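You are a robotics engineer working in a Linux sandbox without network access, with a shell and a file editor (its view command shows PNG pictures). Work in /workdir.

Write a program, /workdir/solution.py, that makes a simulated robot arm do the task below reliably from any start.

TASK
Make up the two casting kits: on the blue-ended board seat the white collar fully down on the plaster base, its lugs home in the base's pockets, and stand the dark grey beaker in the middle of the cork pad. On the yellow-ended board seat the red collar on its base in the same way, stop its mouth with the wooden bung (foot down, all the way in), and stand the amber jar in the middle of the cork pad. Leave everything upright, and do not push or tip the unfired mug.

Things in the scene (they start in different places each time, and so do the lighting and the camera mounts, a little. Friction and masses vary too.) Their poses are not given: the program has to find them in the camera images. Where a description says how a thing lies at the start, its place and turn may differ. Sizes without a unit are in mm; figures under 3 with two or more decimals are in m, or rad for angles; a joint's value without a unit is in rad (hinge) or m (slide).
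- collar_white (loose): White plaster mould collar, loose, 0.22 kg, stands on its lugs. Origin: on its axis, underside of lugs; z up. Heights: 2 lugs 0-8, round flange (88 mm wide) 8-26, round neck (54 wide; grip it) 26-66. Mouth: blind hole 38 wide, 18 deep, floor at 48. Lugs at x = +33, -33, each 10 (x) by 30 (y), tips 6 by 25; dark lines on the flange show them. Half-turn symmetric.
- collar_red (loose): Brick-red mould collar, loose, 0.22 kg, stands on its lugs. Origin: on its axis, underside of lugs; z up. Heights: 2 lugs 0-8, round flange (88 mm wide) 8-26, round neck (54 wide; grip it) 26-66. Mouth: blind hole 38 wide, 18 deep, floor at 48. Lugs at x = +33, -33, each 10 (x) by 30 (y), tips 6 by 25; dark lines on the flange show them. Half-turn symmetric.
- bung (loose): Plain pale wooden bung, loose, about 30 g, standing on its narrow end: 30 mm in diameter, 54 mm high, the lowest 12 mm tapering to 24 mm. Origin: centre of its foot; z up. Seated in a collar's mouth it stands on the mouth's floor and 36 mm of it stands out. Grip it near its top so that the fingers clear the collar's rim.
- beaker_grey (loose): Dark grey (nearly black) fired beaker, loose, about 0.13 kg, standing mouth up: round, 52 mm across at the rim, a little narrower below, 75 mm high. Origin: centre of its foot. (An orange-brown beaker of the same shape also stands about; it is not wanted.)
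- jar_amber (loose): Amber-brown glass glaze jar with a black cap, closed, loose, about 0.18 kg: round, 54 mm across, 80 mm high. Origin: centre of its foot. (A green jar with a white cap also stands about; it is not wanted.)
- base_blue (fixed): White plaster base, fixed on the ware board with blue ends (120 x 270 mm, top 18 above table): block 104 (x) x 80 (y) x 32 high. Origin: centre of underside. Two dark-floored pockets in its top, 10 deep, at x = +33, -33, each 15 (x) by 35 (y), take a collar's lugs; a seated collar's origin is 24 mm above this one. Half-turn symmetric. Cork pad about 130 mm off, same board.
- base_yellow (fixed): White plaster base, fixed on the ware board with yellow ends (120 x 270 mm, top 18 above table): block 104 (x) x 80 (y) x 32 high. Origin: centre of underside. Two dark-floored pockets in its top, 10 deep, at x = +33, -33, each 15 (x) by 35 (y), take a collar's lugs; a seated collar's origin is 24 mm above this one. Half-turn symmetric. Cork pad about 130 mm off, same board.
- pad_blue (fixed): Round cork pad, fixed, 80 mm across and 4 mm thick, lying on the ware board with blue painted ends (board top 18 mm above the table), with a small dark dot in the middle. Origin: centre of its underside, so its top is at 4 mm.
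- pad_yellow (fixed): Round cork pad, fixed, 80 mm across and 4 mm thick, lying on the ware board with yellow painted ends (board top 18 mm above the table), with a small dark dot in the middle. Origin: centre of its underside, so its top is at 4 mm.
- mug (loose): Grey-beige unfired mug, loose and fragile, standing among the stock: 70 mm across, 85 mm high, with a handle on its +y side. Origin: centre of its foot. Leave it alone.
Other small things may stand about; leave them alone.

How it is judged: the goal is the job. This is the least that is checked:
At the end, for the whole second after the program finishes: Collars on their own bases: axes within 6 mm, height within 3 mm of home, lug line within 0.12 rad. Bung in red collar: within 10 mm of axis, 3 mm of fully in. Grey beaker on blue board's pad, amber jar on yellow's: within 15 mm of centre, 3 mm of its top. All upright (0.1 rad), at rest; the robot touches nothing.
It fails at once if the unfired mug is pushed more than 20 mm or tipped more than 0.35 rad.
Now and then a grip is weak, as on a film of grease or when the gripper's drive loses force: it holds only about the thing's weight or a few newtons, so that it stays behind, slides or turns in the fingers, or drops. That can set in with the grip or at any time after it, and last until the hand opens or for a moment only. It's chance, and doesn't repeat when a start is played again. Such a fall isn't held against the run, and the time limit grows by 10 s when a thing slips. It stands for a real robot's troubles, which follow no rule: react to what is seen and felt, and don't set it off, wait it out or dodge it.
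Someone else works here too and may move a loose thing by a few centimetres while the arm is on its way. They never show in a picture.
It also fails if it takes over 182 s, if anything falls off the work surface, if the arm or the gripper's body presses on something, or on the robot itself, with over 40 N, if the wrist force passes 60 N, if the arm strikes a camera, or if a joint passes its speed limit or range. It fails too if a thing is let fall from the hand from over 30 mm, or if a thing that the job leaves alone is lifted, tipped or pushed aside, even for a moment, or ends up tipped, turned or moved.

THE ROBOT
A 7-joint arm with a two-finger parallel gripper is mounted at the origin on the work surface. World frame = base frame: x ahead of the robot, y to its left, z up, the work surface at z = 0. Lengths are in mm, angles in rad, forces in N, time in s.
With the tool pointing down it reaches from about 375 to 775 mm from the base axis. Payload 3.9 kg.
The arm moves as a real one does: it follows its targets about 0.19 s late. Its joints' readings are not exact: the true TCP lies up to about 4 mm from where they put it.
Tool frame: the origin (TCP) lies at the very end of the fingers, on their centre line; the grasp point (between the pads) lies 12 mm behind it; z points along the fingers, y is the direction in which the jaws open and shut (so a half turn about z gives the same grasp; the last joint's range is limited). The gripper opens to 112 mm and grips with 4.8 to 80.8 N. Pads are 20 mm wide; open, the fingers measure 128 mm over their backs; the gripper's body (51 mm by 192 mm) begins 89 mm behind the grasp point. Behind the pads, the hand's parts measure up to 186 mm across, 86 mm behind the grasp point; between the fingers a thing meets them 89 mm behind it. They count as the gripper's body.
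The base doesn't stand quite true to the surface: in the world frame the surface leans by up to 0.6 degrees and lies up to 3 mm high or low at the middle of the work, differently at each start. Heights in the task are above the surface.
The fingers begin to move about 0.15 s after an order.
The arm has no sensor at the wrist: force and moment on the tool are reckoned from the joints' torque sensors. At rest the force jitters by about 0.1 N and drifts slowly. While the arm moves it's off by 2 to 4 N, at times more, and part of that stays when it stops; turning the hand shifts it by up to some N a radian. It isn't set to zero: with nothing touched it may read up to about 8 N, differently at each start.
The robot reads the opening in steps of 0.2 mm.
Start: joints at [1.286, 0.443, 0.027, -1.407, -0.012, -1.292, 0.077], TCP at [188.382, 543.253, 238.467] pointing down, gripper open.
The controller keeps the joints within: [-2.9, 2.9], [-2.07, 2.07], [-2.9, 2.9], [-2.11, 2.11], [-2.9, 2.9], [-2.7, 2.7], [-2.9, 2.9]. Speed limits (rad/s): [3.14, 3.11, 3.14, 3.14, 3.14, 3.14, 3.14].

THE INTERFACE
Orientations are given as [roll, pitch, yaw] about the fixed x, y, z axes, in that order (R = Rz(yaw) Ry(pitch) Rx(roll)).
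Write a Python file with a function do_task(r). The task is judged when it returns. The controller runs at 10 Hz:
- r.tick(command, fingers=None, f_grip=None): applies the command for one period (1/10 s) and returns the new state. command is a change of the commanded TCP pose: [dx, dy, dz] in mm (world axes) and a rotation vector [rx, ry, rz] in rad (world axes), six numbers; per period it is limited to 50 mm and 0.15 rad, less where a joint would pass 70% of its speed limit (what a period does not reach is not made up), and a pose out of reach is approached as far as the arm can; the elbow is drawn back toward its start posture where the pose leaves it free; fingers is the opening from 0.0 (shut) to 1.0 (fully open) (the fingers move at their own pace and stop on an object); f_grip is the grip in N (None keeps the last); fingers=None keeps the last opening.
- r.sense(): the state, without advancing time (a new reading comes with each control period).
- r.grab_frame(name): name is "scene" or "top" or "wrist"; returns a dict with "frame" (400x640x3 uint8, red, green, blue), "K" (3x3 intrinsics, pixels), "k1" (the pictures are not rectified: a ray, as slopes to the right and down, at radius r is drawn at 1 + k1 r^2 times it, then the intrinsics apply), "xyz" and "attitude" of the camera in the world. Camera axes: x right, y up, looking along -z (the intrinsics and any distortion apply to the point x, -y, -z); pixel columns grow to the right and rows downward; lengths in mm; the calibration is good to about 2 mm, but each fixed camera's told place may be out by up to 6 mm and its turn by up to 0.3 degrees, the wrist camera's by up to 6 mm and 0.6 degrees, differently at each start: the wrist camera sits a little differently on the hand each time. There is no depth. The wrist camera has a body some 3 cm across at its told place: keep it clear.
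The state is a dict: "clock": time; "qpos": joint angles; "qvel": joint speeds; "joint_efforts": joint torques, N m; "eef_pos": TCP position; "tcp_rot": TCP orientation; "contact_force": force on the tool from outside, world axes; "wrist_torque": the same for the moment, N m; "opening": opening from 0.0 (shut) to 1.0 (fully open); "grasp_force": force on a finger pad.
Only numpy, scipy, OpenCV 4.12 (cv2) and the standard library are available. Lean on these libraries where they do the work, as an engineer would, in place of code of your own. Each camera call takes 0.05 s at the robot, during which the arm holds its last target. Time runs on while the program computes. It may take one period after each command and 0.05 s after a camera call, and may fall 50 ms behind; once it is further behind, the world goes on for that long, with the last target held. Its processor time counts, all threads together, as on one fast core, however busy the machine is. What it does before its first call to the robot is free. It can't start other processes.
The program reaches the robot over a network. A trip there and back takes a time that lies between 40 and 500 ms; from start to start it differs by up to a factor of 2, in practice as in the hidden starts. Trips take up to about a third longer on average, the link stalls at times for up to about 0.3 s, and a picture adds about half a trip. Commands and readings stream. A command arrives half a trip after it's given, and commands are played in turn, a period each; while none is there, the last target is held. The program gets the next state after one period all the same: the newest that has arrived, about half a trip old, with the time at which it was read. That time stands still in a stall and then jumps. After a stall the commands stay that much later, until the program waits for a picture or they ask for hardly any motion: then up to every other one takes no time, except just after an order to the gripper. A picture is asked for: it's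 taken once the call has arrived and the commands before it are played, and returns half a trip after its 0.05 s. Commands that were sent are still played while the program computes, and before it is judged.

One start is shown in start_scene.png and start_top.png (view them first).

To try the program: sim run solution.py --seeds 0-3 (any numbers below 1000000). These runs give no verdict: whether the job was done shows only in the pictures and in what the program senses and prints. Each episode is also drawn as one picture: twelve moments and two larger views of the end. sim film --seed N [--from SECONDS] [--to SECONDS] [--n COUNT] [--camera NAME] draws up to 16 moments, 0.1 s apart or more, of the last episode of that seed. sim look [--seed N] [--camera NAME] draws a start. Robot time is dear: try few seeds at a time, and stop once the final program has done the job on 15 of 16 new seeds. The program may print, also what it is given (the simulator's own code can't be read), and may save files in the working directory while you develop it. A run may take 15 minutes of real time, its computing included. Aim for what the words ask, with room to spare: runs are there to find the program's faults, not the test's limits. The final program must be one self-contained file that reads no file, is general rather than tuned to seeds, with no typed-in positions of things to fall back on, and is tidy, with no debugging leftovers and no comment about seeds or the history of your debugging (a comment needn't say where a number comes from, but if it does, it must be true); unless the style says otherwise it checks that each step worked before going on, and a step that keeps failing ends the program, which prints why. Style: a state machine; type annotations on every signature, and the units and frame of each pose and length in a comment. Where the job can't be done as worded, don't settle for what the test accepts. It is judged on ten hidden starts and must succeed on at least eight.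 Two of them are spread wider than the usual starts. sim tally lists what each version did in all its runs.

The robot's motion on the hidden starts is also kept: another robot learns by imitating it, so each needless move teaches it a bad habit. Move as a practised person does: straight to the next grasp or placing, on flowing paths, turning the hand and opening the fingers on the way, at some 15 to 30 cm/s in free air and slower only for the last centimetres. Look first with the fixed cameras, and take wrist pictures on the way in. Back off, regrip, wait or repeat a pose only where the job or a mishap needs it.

View /workdir/start_scene.png

View /workdir/start_top.png

```bash
cd /workdir; ls -la; sim --help; sim run --help; sim film --help; sim look --help; python3 --version; nproc
```

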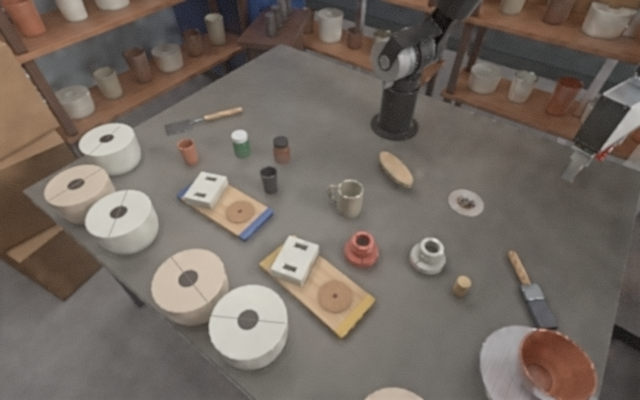

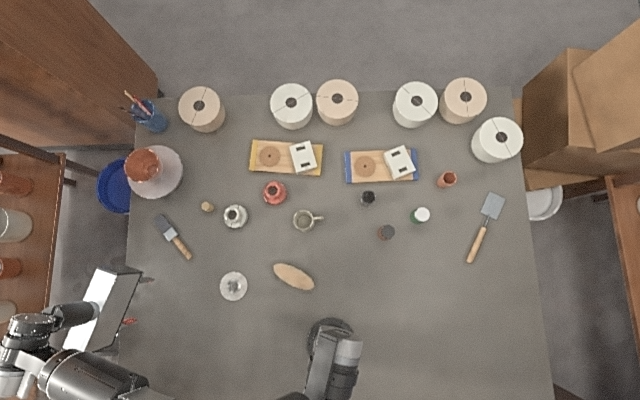

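```text
total 708
drwxr-xr-x  3 agent agent   4096 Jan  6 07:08 .
drwxr-xr-x 23 root  root    4096 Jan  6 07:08 ..
drwxr-xr-x  2 agent agent   4096 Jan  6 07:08 pics
-rw-r--r--  1 agent agent 329509 Jan  1  1970 start_scene.png
-rw-r--r--  1 agent agent 380503 Jan  1  1970 start_top.png
usage: sim [-h] {run,look,film,tally} ...

positional arguments:
  {run,look,film,tally}

options:
  -h, --help            show this help message and exit
usage: sim run [-h] [--seeds SEEDS] [--film] program

positional arguments:
  program

options:
  -h, --help     show this help message and exit
  --seeds SEEDS
  --film
usage: sim film [-h] [--seed SEED] [--from START] [--to STOP] [--n N]
                [--camera CAMERA]

options:
  -h, --help       show this help message and exit
  --seed SEED
  --from START
  --to STOP
  --n N
  --camera CAMERA
usage: sim look [-h] [--seed SEED] [--camera CAMERA]

options:
  -h, --help       show this help message and exit
  --seed SEED
  --camera CAMERA
Python 3.13.15
4
```

```bash
cd /workdir; sim look --seed 1; sim look --seed 2 --camera top; sim look --seed 2 --camera wrist; ls -la pics; sim tally; python3 -c "import cv2,scipy,numpy;print(cv2.__version__,scipy.__version__,numpy.__version__)"; pip list 2>/dev/null
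```

```text
picture: /workdir/pics/look_1.png
picture: /workdir/pics/look_2.png
picture: /workdir/pics/look_3.png
total 996
drwxr-xr-x 2 agent agent   4096 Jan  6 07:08 .
drwxr-xr-x 3 agent agent   4096 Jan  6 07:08 ..
-rw-r--r-- 1 agent agent 332628 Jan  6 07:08 look_1.png
-rw-r--r-- 1 agent agent 389790 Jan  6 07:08 look_2.png
-rw-r--r-- 1 agent agent 278747 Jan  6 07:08 look_3.png
no runs yet
4.12.0 1.16.1 2.3.5
```

View /workdir/pics/look_1.png

View /workdir/pics/look_2.png

View /workdir/pics/look_3.png

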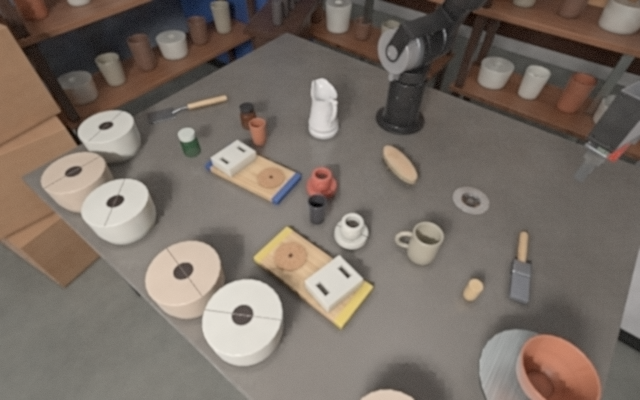

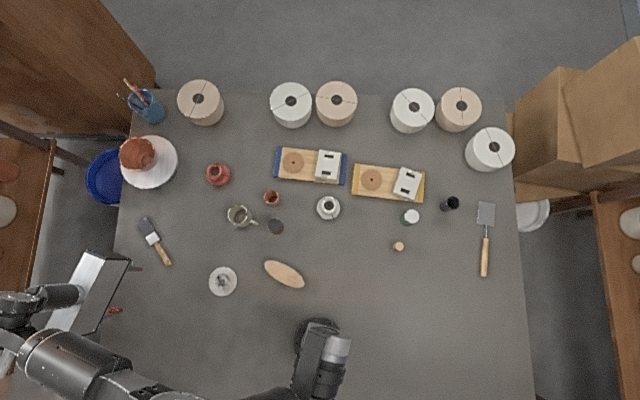

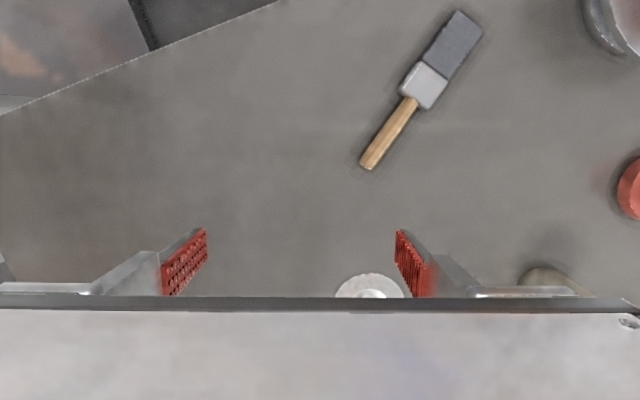

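```bash
cd /workdir; mkdir -p dev data; cat > dev/grab.py <<'E'
import pickle, time, os, numpy as np
def do_task(r):
    s=r.sense(); d={'s':s}
    for n in ('top','scene','wrist'):
        d[n]=r.grab_frame(n)
        print(n, r.sense()['clock'])
    k=len([f for f in os.listdir('/workdir/data') if f.startswith('g')])
    pickle.dump(d,open(f'/workdir/data/g{k:02d}.pkl','wb'))
    if k==0:
        print(s)
        for n in ('top','scene','wrist'): print(n,{a:b for a,b in d[n].items() if a!='frame'})
E
time sim run dev/grab.py --seeds 0-1; ls data pics
```

```text
seed 0: ran (1.92 s)
  peaks (forces smoothed over 0.04 s; joint_speed as a share of its limit): {'wrist_N': 0.02, 'joint_speed': 0.0}
  printed:
    top 0.15
    scene 0.3833
    wrist 0.575
seed 1: ran (1.89 s)
  peaks (forces smoothed over 0.04 s; joint_speed as a share of its limit): {'wrist_N': 0.03, 'joint_speed': 0.0}
  printed:
    top 0.1417
    scene 0.3417
    wrist 0.5417
    {'clock': 0.0, 'qpos': array([ 1.28591387,  0.44353559,  0.02749467, -1.40804202, -0.01209094,
           -1.29158835,  0.07699055]), 'qvel': array([-2.83762588e-03, -9.15077405e-05,  3.48692825e-03,  2.38527322e-03,
            1.87994730e-03,  3.27369518e-03,  1.54395565e-03]), 'joint_efforts': array([  0.1801782 , -32.76441203,  -1.02863504,  14.10338974,
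            -0.77856189,   0.53747455,  -0.10201135]), 'eef_pos': array([188.19613623, 542.9392877 , 237.81751661]), 'tcp_rot': array([-3.14152164e+00,  1.41639402e-03,  1.23710763e+00]), 'contact_force': array([-0.3391367 , -2.88661806, -0.65515998]), 'wrist_torque': array([-0.11503926,  0.03373421, -0.11842204]), 'grasp_force': 0.0, 'opening': 1.0000089206066012}
    top {'K': array([[320.23408644,   0.        , 323.30694447],
           [  0.        , 320.23408644, 202.05002815],
           [  0.        ,   0.        ,   1.        ]]), 'k1': -0.0010574223906423023, 'xyz': array([ 262.20601431,    4.43893716, 1187.60642953]), 'attitude': array([ 0.19635697,  0.00841884, -1.61223822])}
    scene {'K': array([[364.93579008,   0.        , 318.81548668],
           [  0.        , 364.93579008, 194.67993272],
           [  0.        ,   0.        ,   1.        ]]), 'k1': 0.009980231896435853, 'xyz': array([1007.87679616,  417.49037519,  785.19282882]), 'attitude': array([ 0.72058501, -0.01068384,  2.23528291])}
    wrist {'K': array([[338.29802293,   0.        , 320.76997768],
           [  0.        , 338.29802293, 197.52374183],
           [  0.        ,   0.        ,   1.        ]]), 'k1': -0.018393670503905703, 'xyz': array([222.12035246, 602.42982118, 426.78096239]), 'attitude': array([-2.20888463e-01,  3.00750647e-04, -3.33111171e-01])}
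2 run
data:
g00.pkl
g01.pkl

pics:
look_1.png
look_2.png
look_3.png

real	0m3.501s
user	0m0.030s
sys	0m0.004s
```

```bash
cd /workdir; rm data/*; cat > dev/grab.py <<'E'
import pickle, numpy as np
def do_task(r):
    s=r.sense(); d={'s':s}
    for n in ('top','scene','wrist'):
        d[n]=r.grab_frame(n)
    k='%d'%int(abs(d['top']['xyz'][0])*1e3)
    pickle.dump(d,open(f'/workdir/data/tmp{k}.pkl','wb'))
    print('KEY',k)
E
sim run dev/grab.py --seeds 0-15 > /tmp/o; awk '/^seed/{s=$2;sub(":","",s)} /KEY/{print "mv data/tmp"$2".pkl data/g"s".pkl"}' /tmp/o | sh; ls data
cat > dev/mont.py <<'E'
import pickle,cv2,numpy as np,sys
for cam in ('top','scene'):
  for part in range(2):
    ims=[]
    for s in range(part*8,part*8+8):
        d=pickle.load(open(f'data/g{s}.pkl','rb'))
        f=d[cam]['frame'][:,:,::-1]
        f=f[70:310,110:540] if cam=='top' else f[70:390,90:600]
        f=cv2.resize(f,None,fx=2 if cam=='top' else 1.6,fy=2 if cam=='top' else 1.6,interpolation=cv2.INTER_CUBIC)
        cv2.putText(f,str(s),(5,25),0,1,(0,255,255),2); ims.append(f)
    cv2.imwrite(f'pics/m_{cam}{part}.png',np.vstack([np.hstack(ims[i:i+2]) for i in range(0,8,2)]))
from scipy.spatial.transform import Rotation as R
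np.set_printoptions(precision=3,suppress=True,linewidth=200)
for s in range(16):
    d=pickle.load(open(f'data/g{s}.pkl','rb'))
    st=d['s'];Rt=R.from_euler('xyz',st['tcp_rot']);w=d['wrist']
    print(s,st['eef_pos'],st['tcp_rot'],Rt.inv().apply(w['xyz']-st['eef_pos']),(Rt.inv()*R.from_euler('xyz',w['attitude'])).as_euler('xyz'),w['K'][0,0],w['k1'],d['top']['xyz'],d['scene']['xyz'])
E
python3 dev/mont.py
```

```text
g0.pkl
g1.pkl
g10.pkl
g11.pkl
g12.pkl
g13.pkl
g14.pkl
g15.pkl
g2.pkl
g3.pkl
g4.pkl
g5.pkl
g6.pkl
g7.pkl
g8.pkl
g9.pkl
0 [188.201 542.932 237.836] [-3.142  0.001  1.237] [  67.057   12.563 -189.037] [ 2.922 -0.     1.57 ] 338.2980229270773 -0.018393670503905703 [ 270.083  -13.282 1167.435] [998.715 433.842 833.231]
1 [188.196 542.939 237.818] [-3.142  0.001  1.237] [  67.053   12.555 -189.06 ] [ 2.922 -0.     1.57 ] 338.2980229270773 -0.018393670503905703 [ 262.206    4.439 1187.606] [1007.877  417.49   785.193]
2 [188.194 542.961 237.822] [-3.142  0.001  1.237] [  67.032   12.566 -189.054] [ 2.922 -0.     1.57 ] 338.2980229270773 -0.018393670503905703 [ 261.71    12.483 1190.27 ] [1016.438  438.971  817.386]
3 [188.207 542.943 237.827] [-3.142  0.001  1.237] [  67.051   12.563 -189.05 ] [ 2.922 -0.     1.57 ] 338.2980229270773 -0.018393670503905703 [ 265.026    0.521 1187.578] [1008.988  426.838  819.382]
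4 [188.195 542.956 237.834] [-3.142  0.001  1.237] [  67.046   12.564 -189.046] [ 2.922 -0.     1.57 ] 338.2980229270773 -0.018393670503905703 [ 260.435   -7.212 1193.583] [1019.459  455.711  813.975]
5 [188.189 542.925 237.825] [-3.142  0.001  1.237] [  67.057   12.56  -189.057] [ 2.922 -0.     1.57 ] 338.2980229270773 -0.018393670503905703 [ 262.546    5.522 1176.156] [1005.049  419.263  816.752]
6 [188.224 542.945 237.841] [-3.142  0.001  1.237] [  67.052   12.536 -189.035] [ 2.922 -0.     1.57 ] 338.2980229270773 -0.018393670503905703 [ 297.915  -12.421 1183.063] [1006.081  431.247  820.237]
7 [188.213 542.914 237.806] [-3.142  0.001  1.237] [  67.074   12.534 -189.078] [ 2.922 -0.     1.57 ] 338.2980229270773 -0.018393670503905703 [ 243.69   -15.14  1170.054] [989.096 414.851 796.343]
8 [188.22  542.955 237.843] [-3.142  0.001  1.237] [  67.039   12.524 -189.039] [ 2.922 -0.     1.57 ] 338.2980229270773 -0.018393670503905703 [ 288.442   13.236 1182.155] [1034.608  438.345  786.344]
9 [188.184 542.982 237.862] [-3.142  0.001  1.237] [  67.019   12.581 -189.014] [ 2.922 -0.     1.57 ] 338.2980229270773 -0.018393670503905703 [ 270.749    7.346 1191.245] [1011.472  448.351  795.081]
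10 [188.194 542.948 237.817] [-3.142  0.001  1.237] [  67.04    12.563 -189.061] [ 2.922 -0.     1.57 ] 338.2980229270773 -0.018393670503905703 [ 297.326  -10.471 1198.926] [1007.245  440.297  812.016]
11 [188.204 542.925 237.813] [-3.142  0.001  1.237] [  67.06    12.538 -189.077] [ 2.922 -0.     1.57 ] 338.2980229270773 -0.018393670503905703 [ 254.697   -0.437 1192.832] [990.146 457.554 811.043]
12 [188.205 542.938 237.824] [-3.142  0.001  1.237] [  67.047   12.565 -189.056] [ 2.922 -0.     1.57 ] 338.2980229270773 -0.018393670503905703 [ 264.216   16.053 1178.834] [999.65  448.211 826.47 ]
13 [188.188 542.955 237.837] [-3.142  0.001  1.237] [  67.031   12.555 -189.044] [ 2.922 -0.     1.57 ] 338.2980229270773 -0.018393670503905703 [ 293.599   -2.33  1193.784] [1027.48   437.36   815.849]
14 [188.231 542.925 237.821] [-3.141  0.001  1.237] [  67.045   12.522 -189.057] [ 2.922 -0.     1.57 ] 338.2980229270773 -0.018393670503905703 [ 278.072    7.784 1182.319] [1013.61   431.244  808.228]
15 [188.234 542.944 237.834] [-3.142  0.001  1.237] [  67.057   12.531 -189.04 ] [ 2.922 -0.     1.57 ] 338.2980229270773 -0.018393670503905703 [ 257.666   -1.377 1188.261] [999.091 407.649 801.334]
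```

View /workdir/pics/m_top0.png

View /workdir/pics/m_top1.png

View /workdir/pics/m_scene0.png

View /workdir/pics/m_scene1.png

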